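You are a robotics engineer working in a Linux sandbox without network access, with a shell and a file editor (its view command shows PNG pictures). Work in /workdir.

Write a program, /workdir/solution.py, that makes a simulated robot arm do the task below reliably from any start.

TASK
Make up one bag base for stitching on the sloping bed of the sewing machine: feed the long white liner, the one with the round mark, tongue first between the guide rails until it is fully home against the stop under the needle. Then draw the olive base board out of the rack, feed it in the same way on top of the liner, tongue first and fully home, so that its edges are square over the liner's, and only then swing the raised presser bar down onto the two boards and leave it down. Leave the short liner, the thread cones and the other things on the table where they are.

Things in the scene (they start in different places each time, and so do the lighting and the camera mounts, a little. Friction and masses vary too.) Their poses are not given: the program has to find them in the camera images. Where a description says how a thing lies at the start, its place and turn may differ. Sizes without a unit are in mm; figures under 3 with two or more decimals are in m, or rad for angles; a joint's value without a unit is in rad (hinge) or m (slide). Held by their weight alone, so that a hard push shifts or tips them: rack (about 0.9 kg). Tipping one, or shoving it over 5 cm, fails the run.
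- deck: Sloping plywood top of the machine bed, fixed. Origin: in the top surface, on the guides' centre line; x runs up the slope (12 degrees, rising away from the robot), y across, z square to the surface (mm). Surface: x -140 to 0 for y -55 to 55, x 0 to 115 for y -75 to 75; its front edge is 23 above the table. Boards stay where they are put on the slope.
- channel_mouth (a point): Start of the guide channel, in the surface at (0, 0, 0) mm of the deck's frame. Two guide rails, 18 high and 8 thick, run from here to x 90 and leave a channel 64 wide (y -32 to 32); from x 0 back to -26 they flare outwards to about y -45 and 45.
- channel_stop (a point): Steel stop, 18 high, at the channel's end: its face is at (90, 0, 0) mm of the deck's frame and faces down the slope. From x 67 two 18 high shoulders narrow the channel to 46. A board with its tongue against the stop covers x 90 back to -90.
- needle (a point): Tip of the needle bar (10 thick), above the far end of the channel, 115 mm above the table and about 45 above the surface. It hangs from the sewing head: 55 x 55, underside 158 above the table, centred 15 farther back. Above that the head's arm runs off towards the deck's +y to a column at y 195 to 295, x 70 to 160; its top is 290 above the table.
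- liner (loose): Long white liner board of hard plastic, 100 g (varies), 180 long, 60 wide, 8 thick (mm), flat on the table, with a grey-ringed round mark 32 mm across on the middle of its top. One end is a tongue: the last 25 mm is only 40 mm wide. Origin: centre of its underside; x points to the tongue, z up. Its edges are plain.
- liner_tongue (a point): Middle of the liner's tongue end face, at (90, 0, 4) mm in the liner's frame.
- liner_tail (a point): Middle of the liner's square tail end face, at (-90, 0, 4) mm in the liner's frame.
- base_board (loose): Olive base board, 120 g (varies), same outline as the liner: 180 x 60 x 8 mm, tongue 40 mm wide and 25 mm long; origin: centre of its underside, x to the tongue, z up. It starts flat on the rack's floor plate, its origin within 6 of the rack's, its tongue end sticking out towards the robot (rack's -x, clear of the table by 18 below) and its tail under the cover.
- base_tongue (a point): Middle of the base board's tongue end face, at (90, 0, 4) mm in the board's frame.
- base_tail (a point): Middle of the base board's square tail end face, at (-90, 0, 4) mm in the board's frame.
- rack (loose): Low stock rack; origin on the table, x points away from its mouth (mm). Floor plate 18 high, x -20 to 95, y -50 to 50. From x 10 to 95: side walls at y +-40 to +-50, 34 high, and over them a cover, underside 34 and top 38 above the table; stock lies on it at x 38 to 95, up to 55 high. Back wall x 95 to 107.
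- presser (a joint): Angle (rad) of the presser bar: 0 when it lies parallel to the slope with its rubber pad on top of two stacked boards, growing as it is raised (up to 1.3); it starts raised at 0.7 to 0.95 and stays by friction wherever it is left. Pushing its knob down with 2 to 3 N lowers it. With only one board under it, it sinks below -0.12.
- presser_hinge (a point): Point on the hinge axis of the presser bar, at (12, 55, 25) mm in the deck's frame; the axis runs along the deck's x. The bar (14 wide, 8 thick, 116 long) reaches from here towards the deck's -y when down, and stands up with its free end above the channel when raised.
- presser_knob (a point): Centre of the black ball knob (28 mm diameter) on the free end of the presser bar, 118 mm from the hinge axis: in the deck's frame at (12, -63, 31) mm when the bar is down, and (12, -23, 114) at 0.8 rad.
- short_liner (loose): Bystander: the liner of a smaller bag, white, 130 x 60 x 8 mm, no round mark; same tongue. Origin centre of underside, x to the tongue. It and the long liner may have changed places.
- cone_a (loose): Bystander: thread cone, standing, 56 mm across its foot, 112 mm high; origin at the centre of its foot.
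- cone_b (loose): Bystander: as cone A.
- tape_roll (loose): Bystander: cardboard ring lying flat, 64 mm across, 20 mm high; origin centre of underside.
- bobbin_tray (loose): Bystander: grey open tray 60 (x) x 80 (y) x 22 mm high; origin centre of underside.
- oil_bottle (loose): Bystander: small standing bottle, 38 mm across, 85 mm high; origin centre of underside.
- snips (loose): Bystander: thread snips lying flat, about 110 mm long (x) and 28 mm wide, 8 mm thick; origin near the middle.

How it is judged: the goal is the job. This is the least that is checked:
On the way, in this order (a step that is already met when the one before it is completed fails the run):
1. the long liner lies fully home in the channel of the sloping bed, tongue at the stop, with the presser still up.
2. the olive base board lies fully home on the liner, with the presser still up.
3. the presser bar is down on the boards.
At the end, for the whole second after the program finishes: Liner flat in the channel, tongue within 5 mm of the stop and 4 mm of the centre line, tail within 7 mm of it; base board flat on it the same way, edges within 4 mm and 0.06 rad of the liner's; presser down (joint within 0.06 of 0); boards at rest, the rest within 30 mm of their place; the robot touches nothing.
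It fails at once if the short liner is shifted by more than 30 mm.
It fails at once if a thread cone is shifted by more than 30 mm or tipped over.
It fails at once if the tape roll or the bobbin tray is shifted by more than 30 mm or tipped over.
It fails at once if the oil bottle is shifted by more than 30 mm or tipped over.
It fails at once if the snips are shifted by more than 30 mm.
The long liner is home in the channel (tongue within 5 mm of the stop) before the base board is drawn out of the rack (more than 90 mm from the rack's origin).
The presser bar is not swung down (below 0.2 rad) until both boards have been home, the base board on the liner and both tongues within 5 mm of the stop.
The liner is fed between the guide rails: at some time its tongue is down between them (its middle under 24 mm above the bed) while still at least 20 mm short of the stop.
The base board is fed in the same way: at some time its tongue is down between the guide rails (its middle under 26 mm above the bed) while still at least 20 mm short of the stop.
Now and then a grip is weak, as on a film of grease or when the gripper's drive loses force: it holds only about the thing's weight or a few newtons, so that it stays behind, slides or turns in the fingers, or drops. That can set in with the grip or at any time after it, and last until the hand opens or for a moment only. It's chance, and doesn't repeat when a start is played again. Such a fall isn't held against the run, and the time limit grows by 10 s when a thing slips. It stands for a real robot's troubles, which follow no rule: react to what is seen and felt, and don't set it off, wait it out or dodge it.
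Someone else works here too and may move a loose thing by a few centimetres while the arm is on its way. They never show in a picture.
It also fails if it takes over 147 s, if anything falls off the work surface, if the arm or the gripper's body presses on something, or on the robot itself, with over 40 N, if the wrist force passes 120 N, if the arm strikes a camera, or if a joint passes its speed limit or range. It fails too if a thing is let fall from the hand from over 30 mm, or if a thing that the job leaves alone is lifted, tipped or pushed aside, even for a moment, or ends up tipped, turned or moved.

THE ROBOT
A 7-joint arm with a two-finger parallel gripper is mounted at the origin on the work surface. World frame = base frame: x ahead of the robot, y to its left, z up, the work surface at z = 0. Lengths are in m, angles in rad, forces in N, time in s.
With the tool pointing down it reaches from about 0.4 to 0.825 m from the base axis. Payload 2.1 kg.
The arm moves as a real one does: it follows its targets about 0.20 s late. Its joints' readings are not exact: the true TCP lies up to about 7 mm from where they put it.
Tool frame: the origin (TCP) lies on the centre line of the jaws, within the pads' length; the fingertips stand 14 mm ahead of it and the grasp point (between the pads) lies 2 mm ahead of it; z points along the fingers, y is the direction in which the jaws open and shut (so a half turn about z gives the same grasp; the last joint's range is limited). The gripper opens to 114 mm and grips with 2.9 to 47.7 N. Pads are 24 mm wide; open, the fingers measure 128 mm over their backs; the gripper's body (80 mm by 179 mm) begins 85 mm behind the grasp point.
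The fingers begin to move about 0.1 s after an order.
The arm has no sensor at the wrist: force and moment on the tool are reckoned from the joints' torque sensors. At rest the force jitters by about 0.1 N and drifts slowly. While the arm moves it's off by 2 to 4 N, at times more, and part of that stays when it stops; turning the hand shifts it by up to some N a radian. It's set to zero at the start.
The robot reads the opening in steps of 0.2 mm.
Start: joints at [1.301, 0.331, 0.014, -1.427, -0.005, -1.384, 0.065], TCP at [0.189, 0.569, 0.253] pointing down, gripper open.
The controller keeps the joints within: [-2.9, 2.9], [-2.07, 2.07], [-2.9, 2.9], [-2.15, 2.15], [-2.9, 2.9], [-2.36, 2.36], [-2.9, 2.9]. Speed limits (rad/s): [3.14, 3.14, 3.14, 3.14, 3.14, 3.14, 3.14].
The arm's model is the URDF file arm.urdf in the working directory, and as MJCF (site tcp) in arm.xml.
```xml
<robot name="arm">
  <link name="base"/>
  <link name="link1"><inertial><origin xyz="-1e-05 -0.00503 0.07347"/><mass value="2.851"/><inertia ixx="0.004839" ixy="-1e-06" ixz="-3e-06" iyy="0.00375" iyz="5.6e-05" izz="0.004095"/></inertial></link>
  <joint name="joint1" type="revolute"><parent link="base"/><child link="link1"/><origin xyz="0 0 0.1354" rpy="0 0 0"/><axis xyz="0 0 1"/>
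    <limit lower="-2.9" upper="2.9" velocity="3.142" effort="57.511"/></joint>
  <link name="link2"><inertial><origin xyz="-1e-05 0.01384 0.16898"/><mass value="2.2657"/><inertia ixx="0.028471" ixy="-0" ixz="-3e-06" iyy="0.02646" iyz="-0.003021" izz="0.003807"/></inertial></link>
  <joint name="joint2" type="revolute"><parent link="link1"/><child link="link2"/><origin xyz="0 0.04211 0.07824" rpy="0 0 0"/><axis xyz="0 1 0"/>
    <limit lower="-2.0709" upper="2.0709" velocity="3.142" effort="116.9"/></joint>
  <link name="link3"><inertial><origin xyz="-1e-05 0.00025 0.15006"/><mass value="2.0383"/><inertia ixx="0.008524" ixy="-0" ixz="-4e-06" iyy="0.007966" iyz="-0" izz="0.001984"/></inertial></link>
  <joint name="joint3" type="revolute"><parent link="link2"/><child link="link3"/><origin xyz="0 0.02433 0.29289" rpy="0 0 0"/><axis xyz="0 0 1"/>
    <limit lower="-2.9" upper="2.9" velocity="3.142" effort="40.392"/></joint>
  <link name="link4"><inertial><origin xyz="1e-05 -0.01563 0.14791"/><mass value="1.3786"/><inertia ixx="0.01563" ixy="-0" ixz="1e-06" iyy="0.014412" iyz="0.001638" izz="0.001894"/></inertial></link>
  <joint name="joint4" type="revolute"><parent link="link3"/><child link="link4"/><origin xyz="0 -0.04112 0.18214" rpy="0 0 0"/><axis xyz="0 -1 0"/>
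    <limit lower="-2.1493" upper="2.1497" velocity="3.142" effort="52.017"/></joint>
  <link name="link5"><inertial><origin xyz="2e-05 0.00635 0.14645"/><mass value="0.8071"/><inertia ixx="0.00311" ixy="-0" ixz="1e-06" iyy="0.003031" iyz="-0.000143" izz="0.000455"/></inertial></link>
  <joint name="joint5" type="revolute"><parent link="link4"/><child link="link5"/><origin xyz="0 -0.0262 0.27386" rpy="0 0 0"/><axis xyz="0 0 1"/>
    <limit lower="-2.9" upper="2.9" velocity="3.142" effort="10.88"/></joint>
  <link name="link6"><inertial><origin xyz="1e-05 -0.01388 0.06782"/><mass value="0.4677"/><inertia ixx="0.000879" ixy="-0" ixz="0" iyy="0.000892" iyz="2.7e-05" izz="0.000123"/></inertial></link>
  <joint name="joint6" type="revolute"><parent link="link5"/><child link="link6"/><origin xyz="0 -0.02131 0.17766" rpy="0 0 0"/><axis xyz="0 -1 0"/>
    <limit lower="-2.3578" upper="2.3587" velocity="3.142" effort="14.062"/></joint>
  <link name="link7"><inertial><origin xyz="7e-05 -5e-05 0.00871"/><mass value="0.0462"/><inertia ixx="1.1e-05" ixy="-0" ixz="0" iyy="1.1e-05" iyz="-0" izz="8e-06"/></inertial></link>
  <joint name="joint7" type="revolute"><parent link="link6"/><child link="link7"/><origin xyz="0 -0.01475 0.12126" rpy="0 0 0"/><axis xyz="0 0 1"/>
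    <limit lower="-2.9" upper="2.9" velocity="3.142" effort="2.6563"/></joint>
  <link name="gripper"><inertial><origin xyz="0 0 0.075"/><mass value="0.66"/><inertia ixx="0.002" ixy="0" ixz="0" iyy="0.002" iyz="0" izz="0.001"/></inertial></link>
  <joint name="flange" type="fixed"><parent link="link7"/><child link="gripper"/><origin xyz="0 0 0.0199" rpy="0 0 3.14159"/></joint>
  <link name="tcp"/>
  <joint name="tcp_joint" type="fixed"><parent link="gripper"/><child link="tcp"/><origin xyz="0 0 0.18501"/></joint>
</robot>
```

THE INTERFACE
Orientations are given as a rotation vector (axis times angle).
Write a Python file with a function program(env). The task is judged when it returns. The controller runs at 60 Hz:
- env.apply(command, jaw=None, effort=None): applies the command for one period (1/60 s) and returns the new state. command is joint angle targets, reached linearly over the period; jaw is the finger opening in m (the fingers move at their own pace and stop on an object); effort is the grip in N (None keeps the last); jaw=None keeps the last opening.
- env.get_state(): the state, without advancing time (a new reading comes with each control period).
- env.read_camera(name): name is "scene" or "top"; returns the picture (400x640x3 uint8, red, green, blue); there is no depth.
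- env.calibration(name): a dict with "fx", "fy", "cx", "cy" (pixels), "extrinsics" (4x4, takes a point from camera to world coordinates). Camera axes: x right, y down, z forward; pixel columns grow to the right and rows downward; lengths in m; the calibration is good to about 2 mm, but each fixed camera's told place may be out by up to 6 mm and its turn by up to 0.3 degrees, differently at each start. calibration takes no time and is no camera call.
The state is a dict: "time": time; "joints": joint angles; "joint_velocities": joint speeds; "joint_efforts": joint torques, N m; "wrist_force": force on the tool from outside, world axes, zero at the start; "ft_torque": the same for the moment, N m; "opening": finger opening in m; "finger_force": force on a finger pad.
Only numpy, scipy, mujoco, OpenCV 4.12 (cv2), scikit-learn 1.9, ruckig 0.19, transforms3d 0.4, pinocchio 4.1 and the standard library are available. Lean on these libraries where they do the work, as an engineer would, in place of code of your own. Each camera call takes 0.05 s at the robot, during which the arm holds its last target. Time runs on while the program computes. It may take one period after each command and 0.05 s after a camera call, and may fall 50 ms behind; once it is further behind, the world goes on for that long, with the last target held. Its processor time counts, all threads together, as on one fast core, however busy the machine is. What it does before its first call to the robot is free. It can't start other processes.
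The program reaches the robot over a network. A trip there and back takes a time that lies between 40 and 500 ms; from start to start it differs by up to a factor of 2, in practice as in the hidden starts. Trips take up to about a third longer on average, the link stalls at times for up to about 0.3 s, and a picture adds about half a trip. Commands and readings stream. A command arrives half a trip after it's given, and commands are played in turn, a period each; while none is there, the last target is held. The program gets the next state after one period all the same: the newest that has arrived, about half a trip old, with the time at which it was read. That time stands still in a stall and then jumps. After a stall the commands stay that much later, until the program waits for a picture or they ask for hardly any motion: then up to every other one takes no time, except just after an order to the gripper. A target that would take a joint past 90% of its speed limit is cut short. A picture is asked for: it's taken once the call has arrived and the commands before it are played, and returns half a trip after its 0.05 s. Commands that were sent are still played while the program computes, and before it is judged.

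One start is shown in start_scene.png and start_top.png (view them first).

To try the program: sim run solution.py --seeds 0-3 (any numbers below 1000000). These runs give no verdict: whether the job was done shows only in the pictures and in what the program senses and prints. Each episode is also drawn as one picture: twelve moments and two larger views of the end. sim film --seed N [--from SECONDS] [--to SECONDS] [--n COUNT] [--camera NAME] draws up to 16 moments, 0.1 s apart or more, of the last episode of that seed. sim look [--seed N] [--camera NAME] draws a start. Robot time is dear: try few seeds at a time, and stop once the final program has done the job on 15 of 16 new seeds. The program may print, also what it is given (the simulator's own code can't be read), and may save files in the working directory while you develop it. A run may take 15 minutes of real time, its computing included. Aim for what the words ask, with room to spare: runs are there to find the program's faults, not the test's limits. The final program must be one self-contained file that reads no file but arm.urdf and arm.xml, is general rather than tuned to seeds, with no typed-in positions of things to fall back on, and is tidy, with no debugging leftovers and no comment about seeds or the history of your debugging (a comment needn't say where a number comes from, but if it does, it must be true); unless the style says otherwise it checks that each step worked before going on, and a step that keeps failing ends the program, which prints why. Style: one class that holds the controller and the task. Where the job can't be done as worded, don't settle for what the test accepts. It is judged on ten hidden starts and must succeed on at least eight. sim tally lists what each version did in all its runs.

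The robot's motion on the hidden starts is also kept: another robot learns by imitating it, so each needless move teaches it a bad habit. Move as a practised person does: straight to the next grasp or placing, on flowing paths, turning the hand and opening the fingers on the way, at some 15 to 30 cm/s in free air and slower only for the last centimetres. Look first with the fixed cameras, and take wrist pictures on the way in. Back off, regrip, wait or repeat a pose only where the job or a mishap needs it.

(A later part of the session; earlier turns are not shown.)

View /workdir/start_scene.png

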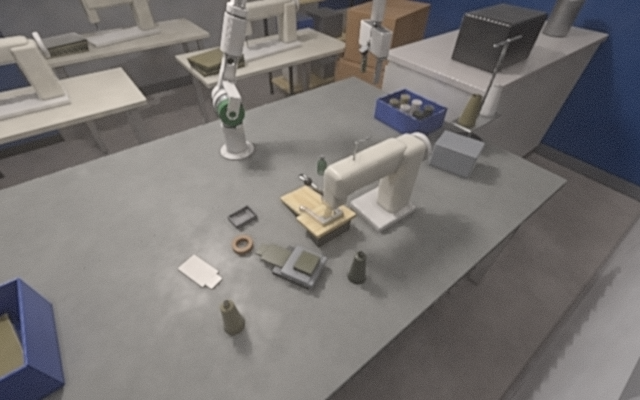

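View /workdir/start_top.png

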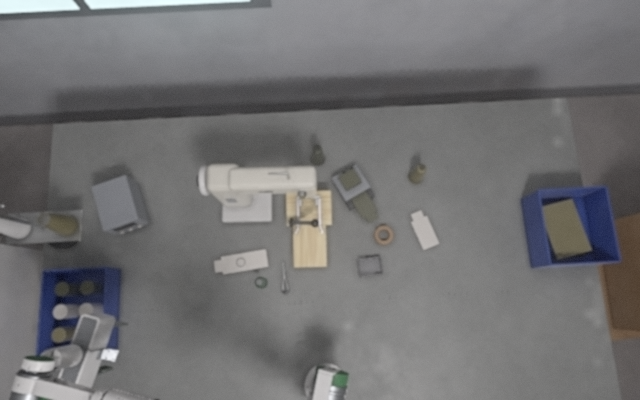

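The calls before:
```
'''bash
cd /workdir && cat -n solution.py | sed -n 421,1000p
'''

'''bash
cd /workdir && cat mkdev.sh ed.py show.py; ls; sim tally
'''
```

```text
   421	        shape = self.silhouette(view.name, shape, place(guess), THICK, bottom)
   422	        found, quality = self.fit(view, channel, shape, place, guess[:2] if yaws is None else guess)
   423	        return place(found), quality
   424	
   425	    def find_deck(self, view, plane, extent, yaws):
   426	        """The x, y and yaw of the plywood bed, by its yellow outline."""
   427	        points, normals = outline(DECK)
   428	        shape = points + 0.001 * normals, normals
   429	        x, y, yaw = self.search(view, "yellow", shape, plane, extent, yaws)
   430	        guess = coords(plane @ frame(x, y, 0, yaw))[[0, 1, 3]]
   431	
   432	        def place(p):
   433	            return frame(p[0], p[1], DECK_Z, p[2], SLOPE)
   434	
   435	        shape = self.silhouette(view.name, shape, place(guess), 0, -0.010)
   436	        found, quality = self.fit(view, "yellow", shape, place, guess)
   437	        if quality < 0.4:
   438	            raise RuntimeError(f"the {view.name} camera does not show the machine's bed")
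   439	        return found
   440	
   441	    def find_cones(self, views):
   442	        """Points at a cone's top height under which both cameras show something darker than the table."""
   443	        xs, ys = (np.arange(-half, half, 0.006) for half in WORKSPACE_EXTENT)
   444	        grid = np.stack([*np.meshgrid(xs + WORKSPACE_X, ys), np.zeros((len(ys), len(xs)))], axis=-1)
   445	        by_machine, by_rack = (transform(np.linalg.inv(pose), grid) for pose in (self.machine, self.rack))
   446	        solid = (by_machine[..., 0] < -0.15) | (np.abs(by_machine[..., 1] - 0.12) > 0.23)
   447	        solid &= (np.abs(by_rack[..., :2]) > [0.14, 0.065]).any(axis=-1)
   448	        for view in views:
   449	            darker = 1 - view.grey / cv2.medianBlur(view.grey.clip(1, 255).astype(np.uint8), 61)
   450	            evidence = np.maximum(darker, view.yellow / 80)
   451	            for z in (0.02, 0.05, 0.08, 0.095):
   452	                solid &= sample(evidence, self.project(view.name, grid + [0, 0, z])) > 0.2
   453	        return grid[solid] + [0, 0, 0.105]
   454	
   455	    def survey(self):
   456	        """Find the bed in both cameras, bring the two into agreement, and find the boards and cones."""
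   457	        top, scene = self.look("top"), self.look("scene")
   458	        by_top = self.find_deck(top, frame(WORKSPACE_X, 0, DECK_Z), (0.26, 0.45), np.arange(-0.6, 0.61, 0.06))
   459	        self.deck = frame(*by_top[:2], DECK_Z, by_top[2], SLOPE)
   460	        scene.hidden = self.hidden("scene", self.joints)
   461	        by_scene = self.find_deck(scene, self.deck @ frame(z=-0.005), (0.032, 0.032), [0])
   462	        x, y, _ = (by_top + by_scene) / 2
   463	        self.deck = frame(x, y, DECK_Z, 0.75 * by_top[2] + 0.25 * by_scene[2], SLOPE)
   464	        for view, seen in ((top, by_top), (scene, by_scene)):
   465	            self.cameras[view.name]["extrinsics"][:2, 3] += [x, y] - seen[:2]
   466	        self.presser = self.presser_angle(top)
   467	        top.hidden = self.hidden("top", self.joints)
   468	        self.liner.pose, quality = self.find(top, "white", frame(WORKSPACE_X), WORKSPACE_EXTENT, ANY_YAW)
   469	        if quality < 0.78:
   470	            raise RuntimeError("the long liner is not to be seen")
   471	        self.base.pose, quality = self.find(top, "olive", frame(WORKSPACE_X, 0, RACK_FLOOR), WORKSPACE_EXTENT,
   472	                                            np.pi + np.arange(-0.9, 0.91, 0.09), TONGUE_HALF)
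   473	        if quality < 0.55:
   474	            raise RuntimeError("the base board is not to be seen")
   475	        self.rack, self.free_spot = self.base.pose.copy(), self.liner.pose.copy()
   476	        self.cones = self.find_cones((top, scene))
   477	
   478	    def shift_world(self, forward=0.0, left=0.0):
   479	        """Move the cameras and what they have located, so that they agree with the arm."""
   480	        shift = self.machine[:3, :2] @ [forward, left]
   481	        cameras = [camera["extrinsics"] for camera in self.cameras.values()]
   482	        for pose in cameras + [self.deck, self.rack, self.free_spot, self.base.pose]:
   483	            pose[:3, 3] += shift
   484	
   485	    def tail_in_channel(self, view, board):
   486	        """How far up the bed a board's tail lies, or None if the board is not in line with the channel."""
   487	        points = transform(self.deck, self.stretch(TAIL_END)[0])
   488	        if view.name == "scene" and self.visible_share("scene", points, self.joints) < 0.6:
   489	            view = self.look("top")
   490	        pose, quality = self.find(view, board.on_wood, self.deck @ frame(-0.020, 0, board.floor), (0.028, 0.008),
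   491	                                  part=TAIL_END)
   492	        middle = self.project(view.name, transform(pose, corners(((-0.08, -0.015, THICK), (-0.04, 0.015, THICK)))))
   493	        olive = np.median(sample(view.olive, middle) / sample(view.grey, middle)) > 0.12
   494	        if quality < 0.5 or (board is self.base and not olive):
   495	            return None
   496	        return relative(self.deck, pose)[0] - HALF_LENGTH
   497	
   498	    def resting_pose(self, board, flat, scene):
   499	        """Raise the ends of a board, seen by the top camera, along their rays until the scene camera agrees."""
   500	        points, normals = self.edge[0] + [0, 0, THICK], self.edge[1]
   501	        if np.mean(sample(scene.hidden, self.project("scene", transform(flat, points))) < 0.5) < 0.4:
   502	            return flat
   503	        ends = transform(flat, [[-HALF_LENGTH, 0, THICK], [HALF_LENGTH, 0, THICK]])
   504	        rays = self.cameras["top"]["extrinsics"][:3, 3] - ends
   505	        options = []
   506	        for heights in product(np.arange(0, 0.09, 0.005), repeat=2):
   507	            tail, tongue = ends + rays * (heights / rays[:, 2])[:, None]
   508	            dx, dy, dz = tongue - tail
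   509	            pose = frame(*(tail + tongue) / 2, np.arctan2(dy, dx), np.arctan2(dz, np.hypot(dx, dy))) @ frame(z=-THICK)
   510	            inner, outer = (sample(getattr(scene, board.channel), self.project("scene", transform(pose, points + side)))
   511	                            for side in (-0.005 * normals, 0.005 * normals))
   512	            options.append((np.tanh((inner - outer) / 10).mean(), max(heights), pose))
   513	        _, height, pose = max(options, key=lambda option: option[0])
   514	        return flat if height < 0.011 else pose
   515	
   516	    def half_drawn(self, pose):
   517	        """The base board's pose if it still rests on the rack's floor plate, tipped over its lip, else None."""
   518	        out, aside, _, yaw, *_ = relative(self.rack, pose)
   519	        if abs(aside) > 0.025 or abs(yaw) > 0.35 or not -0.03 < out < HALF_LENGTH + RACK_LIP - 0.005:
   520	            return None
   521	        overhang = HALF_LENGTH - RACK_LIP + out
   522	        tip = min(np.arcsin(RACK_FLOOR / overhang), np.arctan2(RACK_GAP, 2 * HALF_LENGTH - overhang))
   523	        tip *= np.clip((out - RACK_LIP) / 0.008 + 0.5, 0, 1)
   524	        return self.rack @ frame(out, aside, 0, yaw) @ frame(RACK_LIP - out, pitch=-tip) @ frame(out - RACK_LIP)
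   525	
   526	    def relocate(self, board):
   527	        """Stand clear and find a board that has gone astray. Returns its tail's place if it is in the channel."""
   528	        self.travel(self.lookout, jaw=JAW_CLEAR)
   529	        top = self.look("top")
   530	        tail = self.tail_in_channel(top, board)
   531	        if tail is not None:
   532	            return tail
   533	        flat, quality = self.find(top, board.channel, frame(WORKSPACE_X), WORKSPACE_EXTENT, ANY_YAW)
   534	        sloping, on_bed = self.find(top, board.on_wood, self.deck @ frame(-0.08), (0.06, 0.05), ANY_YAW)
   535	        if board is self.base:
   536	            racked, in_rack = self.find(top, "olive", self.rack @ frame(0.04), (0.06, 0.02), NEAR_YAW, TONGUE_HALF)
   537	            if in_rack > max(0.7, quality - 0.05) and self.half_drawn(racked) is not None:
   538	                board.pose, board.place = self.half_drawn(racked), "half drawn"
   539	                return None
   540	        if max(quality, on_bed) < (0.72 if board is self.liner else 0.55):
   541	            raise RuntimeError(f"the {board.name} is nowhere to be seen")
   542	        if on_bed > quality:
   543	            board.pose, board.place = sloping, "askew"
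   544	        else:
   545	            board.pose = self.resting_pose(board, flat, self.look("scene"))
   546	            board.place = "table" if board.pose is flat else "askew"
   547	        return None
   548	
   549	    @staticmethod
   550	    def knob(angle):
   551	        """Centre of the presser's knob in the deck's frame."""
   552	        return HINGE + transform(frame(yaw=-np.pi / 2, pitch=angle), [0.118, 0, 0.006])
   553	
   554	    def presser_angle(self, view):
   555	        """The angle along the knob's arc at which a dark ball shows best."""
   556	        angles = np.arange(-0.2, 1.3, 0.02)
   557	        centres = transform(self.deck, [self.knob(angle) for angle in angles])
   558	        camera = self.cameras[view.name]["extrinsics"]
   559	        ring = np.array([np.cos(t) * camera[:3, 0] + np.sin(t) * camera[:3, 1] for t in np.arange(12) * np.pi / 6])
   560	        inside, outside = (np.log(sample(view.grey, self.project(view.name, centres[:, None] + r * ring)) + 20)
   561	                           for r in (0.6 * KNOB_RADIUS, 1.4 * KNOB_RADIUS))
   562	        return angles[np.sort(outside - inside, axis=1)[:, 1:8].mean(axis=1).argmax()]
   563	
   564	    # ---------------------------------------------------------------- picking up
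   565	
   566	    def choose_grasp(self, board):
   567	        """By the tail, which lets a board be fed in one go, unless the rack, reach or a cone forbids it."""
   568	        if board.place in ("rack", "half drawn"):
   569	            drawn = relative(self.rack, board.pose)[0] if board.place == "half drawn" else 0.0
   570	            return np.clip(RACK_GRASP - drawn, TAIL_GRASP, RACK_GRASP)
   571	        options = []
   572	        for grasp in (TAIL_GRASP, -0.03, 0.0, 0.02) if board.place == "table" else (0.0, -0.03, 0.03, TAIL_GRASP):
   573	            hand = board.pose @ frame(grasp)
   574	            cones = transform(np.linalg.inv(hand), self.cones)
   575	            room = min(distance_to_boxes(cones, (HAND_BODY, BRACKET)), self.clearance([hand])[0] + 0.008, 0.014)
   576	            if self.reachable(hand, -0.005):
   577	                options.append((room, -len(options), grasp))
   578	        if not options:
   579	            raise RuntimeError(f"the {board.name} lies too close to the arm's base")
   580	        return max(options)[2]
   581	
   582	    def viewpoint(self, board, part):
   583	        """The hand frame nearest to the grasp, and the camera, for which enough of a board stays in view."""
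   584	        over = self.raised(board.pose @ frame(self.choose_grasp(board)))
   585	        points = transform(board.pose, self.stretch(part)[0])
   586	        options = []
   587	        for radius in (0, 0.04, 0.08, 0.12):
   588	            for angle in np.arange(8 if radius else 1) * np.pi / 4:
   589	                hand = over @ frame(radius * np.cos(angle), radius * np.sin(angle))
   590	                if radius == 0 or (self.reachable(hand) and self.clearance([hand])[0] > 0.02):
   591	                    joints = self.solve(self.unwound(hand))
   592	                    share, name = max((self.visible_share(name, points, joints), name) for name in ("scene", "top"))
   593	                    detour = radius + np.linalg.norm(hand[:3, 3] - self.pose[:3])
   594	                    options.append((min(share, 0.6) - 0.5 * detour, share, hand, name))
   595	            _, share, hand, name = max(options, key=lambda option: option[0])
   596	            if share >= 0.6:
   597	                break
   598	        return hand, name
   599	
   600	    def approach(self, board):
   601	        """Go over a board and look again, as it may have been moved meanwhile. Returns the picture."""
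   602	        part = TONGUE_HALF if board.place in ("rack", "half drawn") else WHOLE
   603	        hand, name = self.viewpoint(board, part)
   604	        self.travel(hand, jaw=JAW_CLEAR)
   605	        view = self.look(name)
   606	        pose, quality = self.find(view, board.channel, board.pose, (0.06, 0.06), NEAR_YAW, part)
   607	        if board.place == "half drawn":
   608	            pose = self.half_drawn(pose)
   609	        board.sighted = quality > 0.6 and pose is not None
   610	        if board.place == "askew":
   611	            board.sighted = True
   612	        elif board.sighted:
   613	            board.pose = pose
   614	            if board.place == "rack":
   615	                self.rack = pose.copy()
   616	        return view
   617	
   618	    def grip(self, board):
   619	        """Come down around a board and close on it. The first time, feel for the table's height."""
   620	        if not board.sighted:
   621	            self.approach(board)
   622	        if not board.sighted:
   623	            board.place = "unknown"
   624	            raise RuntimeError(f"the {board.name} is not where it was")
   625	        board.sighted, board.grasp = False, self.choose_grasp(board)
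   626	        hand = board.pose @ frame(board.grasp)
   627	        legs = [(self.raised(hand), FAST), (hand @ frame(z=0.06), FAST), (hand @ frame(z=0.02), BRISK)]
   628	        if self.height_known and board.place != "askew":
   629	            self.move(legs + [(hand @ frame(z=0.0015), SLOW)])
   630	        else:
   631	            legs += [(hand @ frame(z=0.006), SLOW), (hand @ frame(z=-0.014), TOUCH)]
   632	            if self.move(legs, until=lambda: self.state["finger_force"] > 0.5):
   633	                height = relative(hand, self.hand)[2]
   634	                if height > 0.0075 and board.place != "askew":
   635	                    raise RuntimeError(f"the fingers came down on something beside the {board.name}")
   636	                self.move([(hand @ frame(z=height + 0.001), SLOW)], blend=0.1)
   637	                if not self.height_known:
   638	                    self.z_error += height
   639	                    self.pose = self.pose - [0, 0, height, 0, 0, 0]
   640	
   641	        def firm():
   642	            return self.state["finger_force"] > GRIP / 2 and abs(self.state["opening"] - WIDTH) < 0.003
   643	
   644	        self.effort = GRIP
   645	        self.hold(1.8, jaw=0.0, until=lambda: firm() or self.emptied())
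   646	        if not firm():
   647	            raise RuntimeError(f"no firm grip on the {board.name}")
   648	        self.height_known = True
   649	        if board.place == "table":
   650	            self.free_spot = board.pose.copy()
   651	
   652	    def emptied(self):
   653	        return self.state["opening"] < WIDTH - 0.008
   654	
   655	    def slipping(self):
   656	        return self.emptied() or self.state["finger_force"] < GRIP / 4
   657	
   658	    def lift(self, board):
   659	        """Legs that take a gripped board up to travel height."""
   660	        if board.place not in ("rack", "half drawn"):
   661	            hand = frame(*self.pose)
   662	            return [(hand @ frame(z=0.015), BRISK), (self.raised(hand), FAST)]
   663	        # The tongue goes up as far as the cover allows, to pass over things in front of the rack.
   664	        drawn, aside, _, yaw, *_ = relative(self.rack, board.pose)
   665	        legs = [(self.rack @ frame(drawn, aside, 0, yaw) @ frame(max(out - drawn, 0) - HALF_LENGTH, 0, 0.001, 0, pitch)
   666	                 @ frame(HALF_LENGTH + board.grasp, 0, 0.0015), speed)
   667	                for out, pitch, speed in ((0.002, 0.05, SLOW), (0.04, 0.07, BRISK), (0.10, 0.10, BRISK))]
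   668	        return legs + [(self.raised(legs[-1][0] @ frame(0.015)), FAST)]
   669	
   670	    def set_down(self, board):
   671	        """Lay a badly held board where the liner lay, on an arc about its far end in case that hangs down."""
   672	        here = frame(*self.pose)
   673	        legs, spot = [], self.free_spot
   674	        if np.linalg.norm(relative(spot @ frame(board.grasp), here)[[0, 1, 3]] * [1, 1, 0.1]) > 0.08:
   675	            side, lever = (1 if board.grasp <= 0 else -1), HALF_LENGTH + abs(board.grasp)
   676	            arc = [frame(side * (HALF_LENGTH - lever * np.cos(a)), 0, lever * np.sin(a) + 0.002)
   677	                   for a in np.linspace(1.45, 0.25, 8)]
   678	            spot = max((spot, spot @ frame(yaw=np.pi)), key=lambda spot: (
   679	                all(self.reachable(spot @ hand) for hand in arc + [frame(board.grasp)]),
   680	                min(0.02, *self.clearance([spot @ hand for hand in arc], board.grasp))))
   681	            up = self.raised(here, 0.19)
   682	            up[:3, 3] -= 0.025 * self.machine[:3, 0]
   683	            legs = [(up, BRISK)] + self.route(up, self.raised(spot @ arc[0], 0.19), board.grasp)
   684	            legs += [(spot @ hand, BRISK) for hand in arc]
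   685	        hand = spot @ frame(board.grasp)
   686	        legs += [(hand @ frame(z=0.02), BRISK), (hand @ frame(z=0.003), SLOW)]
   687	        dropped = self.move(legs, until=lambda: self.state["opening"] < WIDTH / 2)
   688	        board.pose, board.place = spot.copy(), "unknown" if dropped else "table"
   689	        self.hold(0.2)
   690	        self.hold(0.4, jaw=JAW_CLEAR)
   691	        self.plan_exit()
   692	
   693	    # ---------------------------------------------------------------- feeding
   694	
   695	    def feeding(self, board, tongue_x, height):
   696	        """The hand that holds a board's tongue at this place over the channel."""
   697	        return self.leaning(self.deck @ frame(tongue_x, 0, board.floor + height),
   698	                            frame(board.grasp - HALF_LENGTH, 0, 0.001))
   699	
   700	    def bring(self, board):
   701	        """Carry the gripped board to the channel's mouth, and see that it is still held as it should be."""
   702	        origin, legs = frame(*self.pose), self.lift(board)
   703	        over = self.leaning(self.deck @ frame(-0.035, 0, 0.08, pitch=-SLOPE), frame(board.grasp - HALF_LENGTH))
   704	        legs += self.route(legs[-1][0], over, board.grasp) + [(self.feeding(board, -0.024, 0.028), BRISK)]
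   705	        from_rack, came_from, board.place = board.place == "rack", board.place, "hand"
   706	        if self.move(legs, until=self.slipping, blend=0.45) or self.hold(0.3, until=self.slipping):
   707	            moved = np.linalg.norm(relative(origin, self.hand)[:2])
   708	            if not self.hold(0.8, until=lambda: self.state["opening"] < WIDTH / 2) and self.pose[2] > 0.045:
   709	                raise RuntimeError(f"the grip on the {board.name} gave way")
   710	            if came_from == "table":
   711	                board.place = "table" if moved < 0.03 else "unknown"
   712	            else:
   713	                board.place = "half drawn" if moved < 0.05 else "unknown"
   714	            raise RuntimeError(f"the {board.name} slipped from the fingers")
   715	        view = self.look("scene")
   716	        expected = self.hand @ frame(-board.grasp, 0, -0.001)
   717	        pose, quality = self.find(view, board.channel, expected, (0.032, 0.02), [-0.06, 0, 0.06],
   718	                                  BEYOND_FINGERS if board.grasp < -0.04 else WHOLE)
   719	        ahead, left, _, skew, *_ = relative(self.hand, pose @ frame(board.grasp))
   720	        if quality < (0.6 if board is self.liner else 0.4) or abs(skew) > 0.16 or board.grasp - ahead > 0.050:
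   721	            raise RuntimeError(f"the {board.name} has turned or slid in the fingers")
   722	        if board is self.liner:
   723	            self.shift_world(left=-left)
   724	        # After the half turn from the rack, an error of the cameras shows twice: in the grasp and here.
   725	        error = np.clip(ahead / 2, -0.01, 0.01) if from_rack else 0.0
   726	        self.shift_world(forward=-error)
   727	        board.grasp += error - ahead
   728	
   729	    def feed(self, board):
   730	        """Slide the held board between the rails, to the stop or as far as the hand may go, and let go.
   731	
   732	        Returns where its tail lies if it still has to be pushed."""
   733	        board.place = "unknown"
   734	        end = HAND_LIMIT_X + HALF_LENGTH - board.grasp
   735	        legs = [(self.feeding(board, -0.016, 0.018), BRISK), (self.feeding(board, -0.008, HOVER), FEED)]
   736	        legs += [(self.feeding(board, x, HOVER), FEED) for x in np.linspace(0, min(end, STOP_X - 0.010), 6)]
   737	        if end >= STOP_X:
   738	            end = self.feed_to_stop(board, legs)
   739	        else:
   740	            self.move(legs + [(self.feeding(board, end, 0.001), SLOW)], until=self.emptied)
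   741	            self.hold(0.3, jaw=JAW_LOOSE)
   742	        if self.emptied():
   743	            raise RuntimeError(f"the {board.name} slipped from the fingers")
   744	        return end - 2 * HALF_LENGTH if end < STOP_X - 0.015 else None
   745	
   746	    def feed_to_stop(self, board, legs):
   747	        """Feed until the hand is held back, and let go. Returns how far the tongue got.
   748	
   749	        Between the rails the grip eases, so that they can turn a skewed board straight."""
   750	        uphill, rest = self.deck[:3, 0], self.state["wrist_force"]
   751	        ease, firm = (uphill @ self.feeding(board, x, HOVER)[:3, 3] for x in (0.020, STOP_X - 0.004))
   752	        reached = deque(maxlen=round(0.25 * RATE))
   753	
   754	        def blocked():
   755	            self.effort = GUIDE if ease < uphill @ self.pose[:3] < firm else GRIP
   756	            reached.append(uphill @ self.hand[:3, 3])
   757	            stalled = reached[-1] - reached[0] < 0.001 and uphill @ self.trail[0] - reached[-1] > 0.001
   758	            return self.emptied() or (stalled and uphill @ (rest - self.state["wrist_force"]) > 3.0)
   759	
   760	        self.move(legs + [(self.feeding(board, STOP_X + 0.024, HOVER), CREEP)], until=blocked)
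   761	        ahead, left, *_ = relative(frame(*self.pose), self.hand)
   762	        tongue_x = relative(self.deck, self.hand)[0] + HALF_LENGTH - board.grasp
   763	        # A rail that has pushed the hand aside shows the channel's true line.
   764	        left += np.clip(left, -0.001, 0.001)
   765	        self.deck = self.deck @ frame(0, left)
   766	        self.move([(frame(*self.pose) @ frame(ahead + 0.001, left), FEED)], blend=0.2)
   767	        self.hold(0.1)
   768	        self.hold(0.25, jaw=JAW_LOOSE)
   769	        return tongue_x
   770	
   771	    def pushing(self, board, tail_x):
   772	        """The hand whose fingers bear on a board's tail at this place."""
   773	        return self.leaning(self.deck @ frame(tail_x, 0, board.floor + THICK), frame(-HALF_PAD, 0, -0.0065))
   774	
   775	    def push_home(self, board, tail_x):
   776	        """Slip behind the board and push it with the fingertips. True if it met the stop."""
   777	        here = relative(self.deck, frame(*self.pose))[0] + HALF_PAD
   778	        back = [(self.pushing(board, x), BRISK) for x in np.linspace(here - 0.010, tail_x - 0.016, 6)]
   779	        self.move(back, jaw=JAW_CLEAR)
   780	        self.hold(0.2, jaw=JAW_PUSH)
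   781	        legs = [(self.pushing(board, x), FEED) for x in np.linspace(tail_x - 0.016, HOME_TAIL_X - 0.009, 6)]
   782	        met = self.move(legs + [(self.pushing(board, HOME_TAIL_X + 0.024), CREEP)],
   783	                        until=lambda: min(self.forces) > 2.0)
   784	        beyond = relative(self.pushing(board, HOME_TAIL_X), self.hand)[0]
   785	        self.move([(self.pushing(board, HOME_TAIL_X + beyond - 0.006), FEED)], blend=0.2)
   786	        self.hold(0.3, jaw=JAW_LOOSE)
   787	        if met and abs(beyond) < 0.014:
   788	            self.shift_world(forward=beyond)
   789	            return True
   790	        return False
   791	
   792	    def pinching(self, tail_x):
   793	        return self.leaning(self.deck @ frame(tail_x + 0.004 + 2 * HALF_PAD, 0, 0.002), frame(-HALF_PAD))
   794	
   795	    def square(self, legs, tail_x):
   796	        """Pinch the tail of whatever lies in the channel, which brings the edges in line, and let go."""
   797	        self.move(legs + [(self.pinching(tail_x), FEED)])
   798	        self.hold(0.1)
   799	        self.effort = PINCH
   800	        self.hold(0.5, jaw=0.0)
   801	        self.hold(0.3, jaw=JAW_LOOSE)
   802	
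   803	    # ---------------------------------------------------------------- the job
   804	
   805	    def load(self, board):
   806	        """Take a board from where it lies and feed it. Returns where its tail is if it still has to be pushed."""
   807	        if board.place == "askew":
   808	            self.grip(board)
   809	            self.move(self.lift(board))
   810	            self.set_down(board)
   811	            if board.place != "table":
   812	                raise RuntimeError(f"the {board.name} slipped from the fingers")
   813	        self.grip(board)
   814	        self.bring(board)
   815	        return self.feed(board)
   816	
   817	    def make_home(self, board, move_on):
   818	        """Get a board home. `move_on` goes to the next step's start and returns a picture to check it by."""
   819	        tail_x = None
   820	        for _ in range(ATTEMPTS):
   821	            if tail_x is None and board.place == "unknown":
   822	                tail_x = self.relocate(board)
   823	            try:
   824	                if tail_x is None:
   825	                    tail_x = self.load(board)
   826	                else:
   827	                    self.travel(self.raised(self.pinching(tail_x)), jaw=JAW_CLEAR)
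   828	                    self.square([(self.pinching(tail_x) @ frame(z=0.03), BRISK)], tail_x)
   829	                stopped = tail_x is None or self.push_home(board, tail_x)
   830	                if stopped and board is self.base:
   831	                    self.square([], HOME_TAIL_X)
   832	                self.plan_exit()
   833	                tail_x = self.tail_in_channel(move_on(), board)
   834	                if tail_x is not None and tail_x > HOME_TAIL_X - (0.008 if stopped else 0.003):
   835	                    return
   836	                print(f"The {board.name} is not home yet.")
   837	                self.base.sighted = False
   838	            except RuntimeError as mishap:
   839	                print(f"Trying again: {mishap}.")
   840	                tail_x = None
   841	                if board.place == "hand":
   842	                    self.set_down(board)
   843	                else:
   844	                    self.hold(0.4, jaw=JAW_CLEAR)
   845	                    self.plan_exit()
   846	        raise RuntimeError(f"the {board.name} would not go home in {ATTEMPTS} tries")
   847	
   848	    def pressing(self, angle, above=0.0):
   849	        """The hand with its fingertips on the knob, shifting as the ball rolls under them."""
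   850	        return self.deck @ frame(*(self.knob(angle) + [0, 0.006 * angle, KNOB_RADIUS + above]))
   851	
   852	    def go_over_knob(self):
   853	        """Rise from the boards to just over the raised knob, closing the fingers once they are clear."""
   854	        self.exit = []
   855	        ready = self.pressing(PRESSER_UP, 0.012)
   856	        legs = [(frame(*self.pose) @ frame(z=0.03), BRISK), (ready @ frame(-0.06), FAST), (ready, FAST)]
   857	        self.move(legs, jaw=JAW_PRESS, jaw_above=self.pose[2] + 0.035)
   858	        return self.look("scene")
   859	
   860	    def lower_presser(self):
   861	        """Push the knob round its arc until the pad bears on the boards, and leave it there."""
   862	        angle, legs, down = PRESSER_UP, [], self.pressing(0)
   863	        for _ in range(ATTEMPTS):
   864	            legs += [(self.pressing(a), 0.11) for a in np.linspace(angle, 0.1, 12)]
   865	            legs += [(self.pressing(0), SLOW), (self.pressing(0, -0.010), 0.005)]
   866	            self.move(legs, until=lambda: min(self.forces) > 2.5 and relative(down, self.hand)[2] < 0.007)
   867	            self.move([(self.pressing(0, 0.04), BRISK), (self.pressing(0, 0.07) @ frame(-0.07), FAST)])
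   868	            angle = self.presser_angle(self.look("scene"))
   869	            if angle < 0.11:
   870	                return
   871	            print("The presser is not down yet.")
   872	            angle = max(angle, 0) + 0.1
   873	            legs = [(self.pressing(angle, 0.03) @ frame(-0.07), FAST), (self.pressing(angle, 0.03), FAST)]
   874	        raise RuntimeError(f"the presser would not stay down in {ATTEMPTS} tries")
   875	
   876	    def run(self):
   877	        self.survey()
   878	        self.make_home(self.liner, lambda: self.approach(self.base))
   879	        self.make_home(self.base, self.go_over_knob)
   880	        self.lower_presser()
   881	        print("Both boards are home and the presser is down.")
   882	
   883	
   884	def program(env):
   885	    try:
   886	        BagBaseMaker(env).run()
   887	    except RuntimeError as reason:
   888	        print(f"Stopped: {reason}.")
```

```text
#!/bin/bash
cat solution.py > dev.py
cat >> dev.py <<'P'


import pickle, time as _t
np.set_printoptions(precision=1,suppress=True,linewidth=200)
_K=np.array([1e3,1e3,1e3,57.3,57.3,57.3])
class _Rec:
    def __init__(s,env): s.e=env; s.log=[]; s.pics=[]; s.m=None; s.eff=None; s.jaw=None; s.step=""
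    def calibration(s,n): return s.e.calibration(n)
    def get_state(s): return s.e.get_state()
    def read_camera(s,n):
        im=s.e.read_camera(n); st=s.e.get_state()
        s.pics.append(dict(name=n,im=im,state=st,z=s.m.z_error,deck=None if s.m.deck is None else s.m.deck.copy(),cams=pickle.loads(pickle.dumps(s.m.cameras))))
        return im
    def apply(s,q,jaw=None,effort=None):
        s.eff=effort or s.eff
        if jaw is not None: s.jaw=jaw
        if FAULT: jaw,effort=FAULT(s)
        st=s.e.apply(q,jaw=jaw,effort=effort); s.log.append((s.m.pose.copy(),q.copy(),st,jaw)); return st
FAULT=None
class _M(BagBaseMaker):
    def p(s,*a): print(" %.1f"%s.state["time"],*a)
    def find(s,v,ch,plane,*a,**k):
        p,q=super().find(v,ch,plane,*a,**k); s.p("pic",len(s.env.pics)-1,v.name,ch,(relative(plane,p)*_K)[[0,1,3]],"%.2f"%q); return p,q
    def tail_in_channel(s,v,b):
        r=super().tail_in_channel(v,b); s.p("tail",r and round(r*1e3,1)); return r
    def presser_angle(s,v):
        r=super().presser_angle(v); s.p("presser %.2f"%r); return r
    def grip(s,b):
        s.env.step="grip"; super().grip(b); s.p("gripped",b.place,"%.0f z%.1f open %.1f"%(b.grasp*1e3,s.z_error*1e3,s.state["opening"]*1e3)); s.env.step="carry "+b.name; s.env.t0=len(s.env.log)
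    def feed_to_stop(s,b,l):
        d=s.deck; r=super().feed_to_stop(b,l); s.p("stop at %.1f left %.1f"%(r*1e3,relative(d,s.deck)[1]*1e3)); return r
    def push_home(s,b,t):
        d=s.deck.copy(); r=super().push_home(b,t); s.p("push from %.0f"%(t*1e3),r,"%.1f"%(relative(d,s.deck)[0]*1e3)); return r
    def lower_presser(s):
        n=len(s.env.log); super().lower_presser(); L=s.env.log[n:]; i=int(np.argmax([l[2]["finger_force"] for l in L]))
        s.p("pressed %.1f N at"%L[i][2]["finger_force"],(relative(s.pressing(0),s.hand_at(L[i][2]["joints"]))*_K)[:3])
def program(env):
    r=_Rec(env); r.m=_M(r)
    try:
        r.m.run(); m=r.m; t=m.state["time"]; D0=r.pics[2]; m.presser=0; m.travel(m.raised(m.deck@frame(-.1,-.25,.15),.2)); m.hold(.2); v=m.look("top")
        x,y,yaw=m.find_deck(v,m.deck,(.02,.02),[0]); D=frame(x,y,DECK_Z,yaw,SLOPE)
        p,q=BagBaseMaker.find(m,v,"drab",D@frame(0,0,THICK),(.02,.01),None,TAIL_END); e=relative(D,p)
        print("FINAL t=%.1f tail x %.1f y %.1f q %.2f presser %.2f"%(t,e[0]*1e3-90,e[1]*1e3,q,BagBaseMaker.presser_angle(m,v)))
    except RuntimeError as e: print("Stopped:",e)
    finally:
        f="runs/r%d.pkl"%(_t.time()*10%1e7); print(f,"deck",(coords(r.m.deck)*_K)[[0,1,3]],"qmax",np.round(np.abs([l[1] for l in r.log]).max(0)[[3,6]]*100)); pickle.dump((r.log,r.pics),open(f,"wb"))
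P
[ -n "$1" ] && cat $1 >> dev.py; true
s=open("solution.py").read()
def rep(a,b):
    global s
    assert s.count(a)==1,(s.count(a),a); s=s.replace(a,b)
def between(a,b,new):
    global s
    i=s.index(a); j=s.index(b,i); s=s[:i]+new+s[j:]
def done(): open("solution.py","w").write(s)
from util import *
import solution as S, sys, os
def last(i=-1): return pickle.load(open(sorted(glob.glob("runs/*.pkl"),key=os.path.getmtime)[i],"rb"))
class E:
    def __init__(s,p): s.p=p
    def calibration(s,n): return s.p["cams"][n]
    def get_state(s): return s.p["state"]
    def read_camera(s,n): return s.p["im"]
def at(p):
    m=S.BagBaseMaker(E(p)); m.deck=p["deck"]; m.z_error=p["z"]; return m
def crop(p,k=5,w=60,h=50,c=(-.06,0,.02),im=None):
    m=at(p); u=m.project(p["name"],S.transform(m.deck,c)).astype(int)
    im=p["im"] if im is None else im
    return cv2.resize(im[u[1]-h:u[1]+h,u[0]-w:u[0]+w],None,fx=k,fy=k,interpolation=cv2.INTER_CUBIC)
def trace(log,pics,t0,t1,n=10):
    m=at(pics[-1]); D=np.linalg.inv(m.deck); np.set_printoptions(precision=1,suppress=True,linewidth=200)
    for pose,q,st,j in log[::n]:
        if t0<=st["time"]<=t1: print("%.2f"%st["time"],S.coords(D@S.frame(*pose))[:5]*[1e3,1e3,1e3,57.3,57.3],S.coords(D@m.hand_at(st["joints"]))[:5]*[1e3,1e3,1e3,57.3,57.3],D[:3,:3]@st["wrist_force"],"%.1f %.1f"%(st["opening"]*1e3,st["finger_force"]),"%.2f"%abs(st["joint_velocities"]).max())
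if __name__=="__main__":
    log,pics=last(int(sys.argv[1])); c=[crop(p) for p in pics[3:]]
    while len(c)%3: c.append(0*c[0])
    save("a.png",np.vstack([np.hstack(c[i:i+3]) for i in range(0,len(c),3)]))
    if len(sys.argv)>2: trace(log,pics,float(sys.argv[2]),float(sys.argv[3]))
def get(n): return pickle.load(open("runs/r%d.pkl"%n,"rb"))
def over(p,g=None,z=0,k=7):
    m=at(p); hand=m.hand; n=p["name"]
    o=cv2.resize(p["im"],None,fx=k,fy=k,interpolation=cv2.INTER_CUBIC)
    def dr(P,c):
        for u in m.project(n,P): cv2.circle(o,tuple((u*k+k//2).astype(int)),1,c,-1)
    dr(S.transform(hand@S.frame(-g,0,-.001) if g is not None else m.deck@S.frame(z=z),m.edge[0][::2]+[0,0,.008]),(0,0,255))
    dr(S.transform(m.deck,S.outline(S.DECK)[0][::2]),(0,160,0))
    dr(S.transform(m.deck,[[x,y,.018] for x in np.arange(0,.09,.006) for y in(-.036,.036)]),(255,0,0))
    dr(S.transform(hand,[[x,y*p["state"]["opening"]/2,z] for x in(-.012,.012) for y in(-1,1) for z in np.arange(0,.09,.01)]),(255,255,0))
    u=(m.project(n,S.transform(m.deck,[-.05,0,.03]))*k).astype(int); return o[u[1]-300:u[1]+240,u[0]-320:u[0]+320]
def grid(ims,n=3):
    ims=list(ims)
    while len(ims)%n: ims.append(0*ims[0])
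    save("a.png",np.vstack([np.hstack(ims[i:i+n]) for i in range(0,len(ims),n)]))
arm.urdf
arm.xml
cap.py
data
dev.py
ed.py
exp1.pkl
exp1.py
mkdev.sh
off.py
pics
runs
show.py
solution.py
start_scene.png
start_top.png
t1.py
util.py
vis.py
x2.py
x3.py
version 1, cap.py: 1 runs, on seeds 0; peak wrist force 0 N, highest fall 0 mm, largest shift of a thing to be left alone 0 mm
version 2, cap.py: 11 runs, on seeds 1-11; peak wrist force 0 N, highest fall 0 mm, largest shift of a thing to be left alone 0 mm
version 3, exp1.py: 1 runs, on seeds 0; peak wrist force 29 N, highest fall 0 mm, largest shift of a thing to be left alone 0 mm
version 4, dev.py: 1 runs, on seeds 0; peak wrist force 62 N, highest fall 28 mm, largest shift of a thing to be left alone 11 mm
version 5, dev.py: 1 runs, on seeds 3; peak wrist force 17 N, highest fall 0 mm, largest shift of a thing to be left alone 15 mm
version 6, dev.py: 3 runs, on seeds 0-2; peak wrist force 25 N, highest fall 0 mm, largest shift of a thing to be left alone 0 mm
version 7, dev.py: 4 runs, on seeds 1-4; peak wrist force 26 N, highest fall 0 mm, largest shift of a thing to be left alone 0 mm
version 8, dev.py: 1 runs, on seeds 3; peak wrist force 16 N, highest fall 0 mm, largest shift of a thing to be left alone 0 mm
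version 9, dev.py: 4 runs, on seeds 2-3,5-6; peak wrist force 33 N, highest fall 0 mm, largest shift of a thing to be left alone 10 mm
version 10, dev.py: 4 runs, on seeds 3,7-9; peak wrist force 22 N, highest fall 0 mm, largest shift of a thing to be left alone 10 mm
The program as it stands hasn't run.
```

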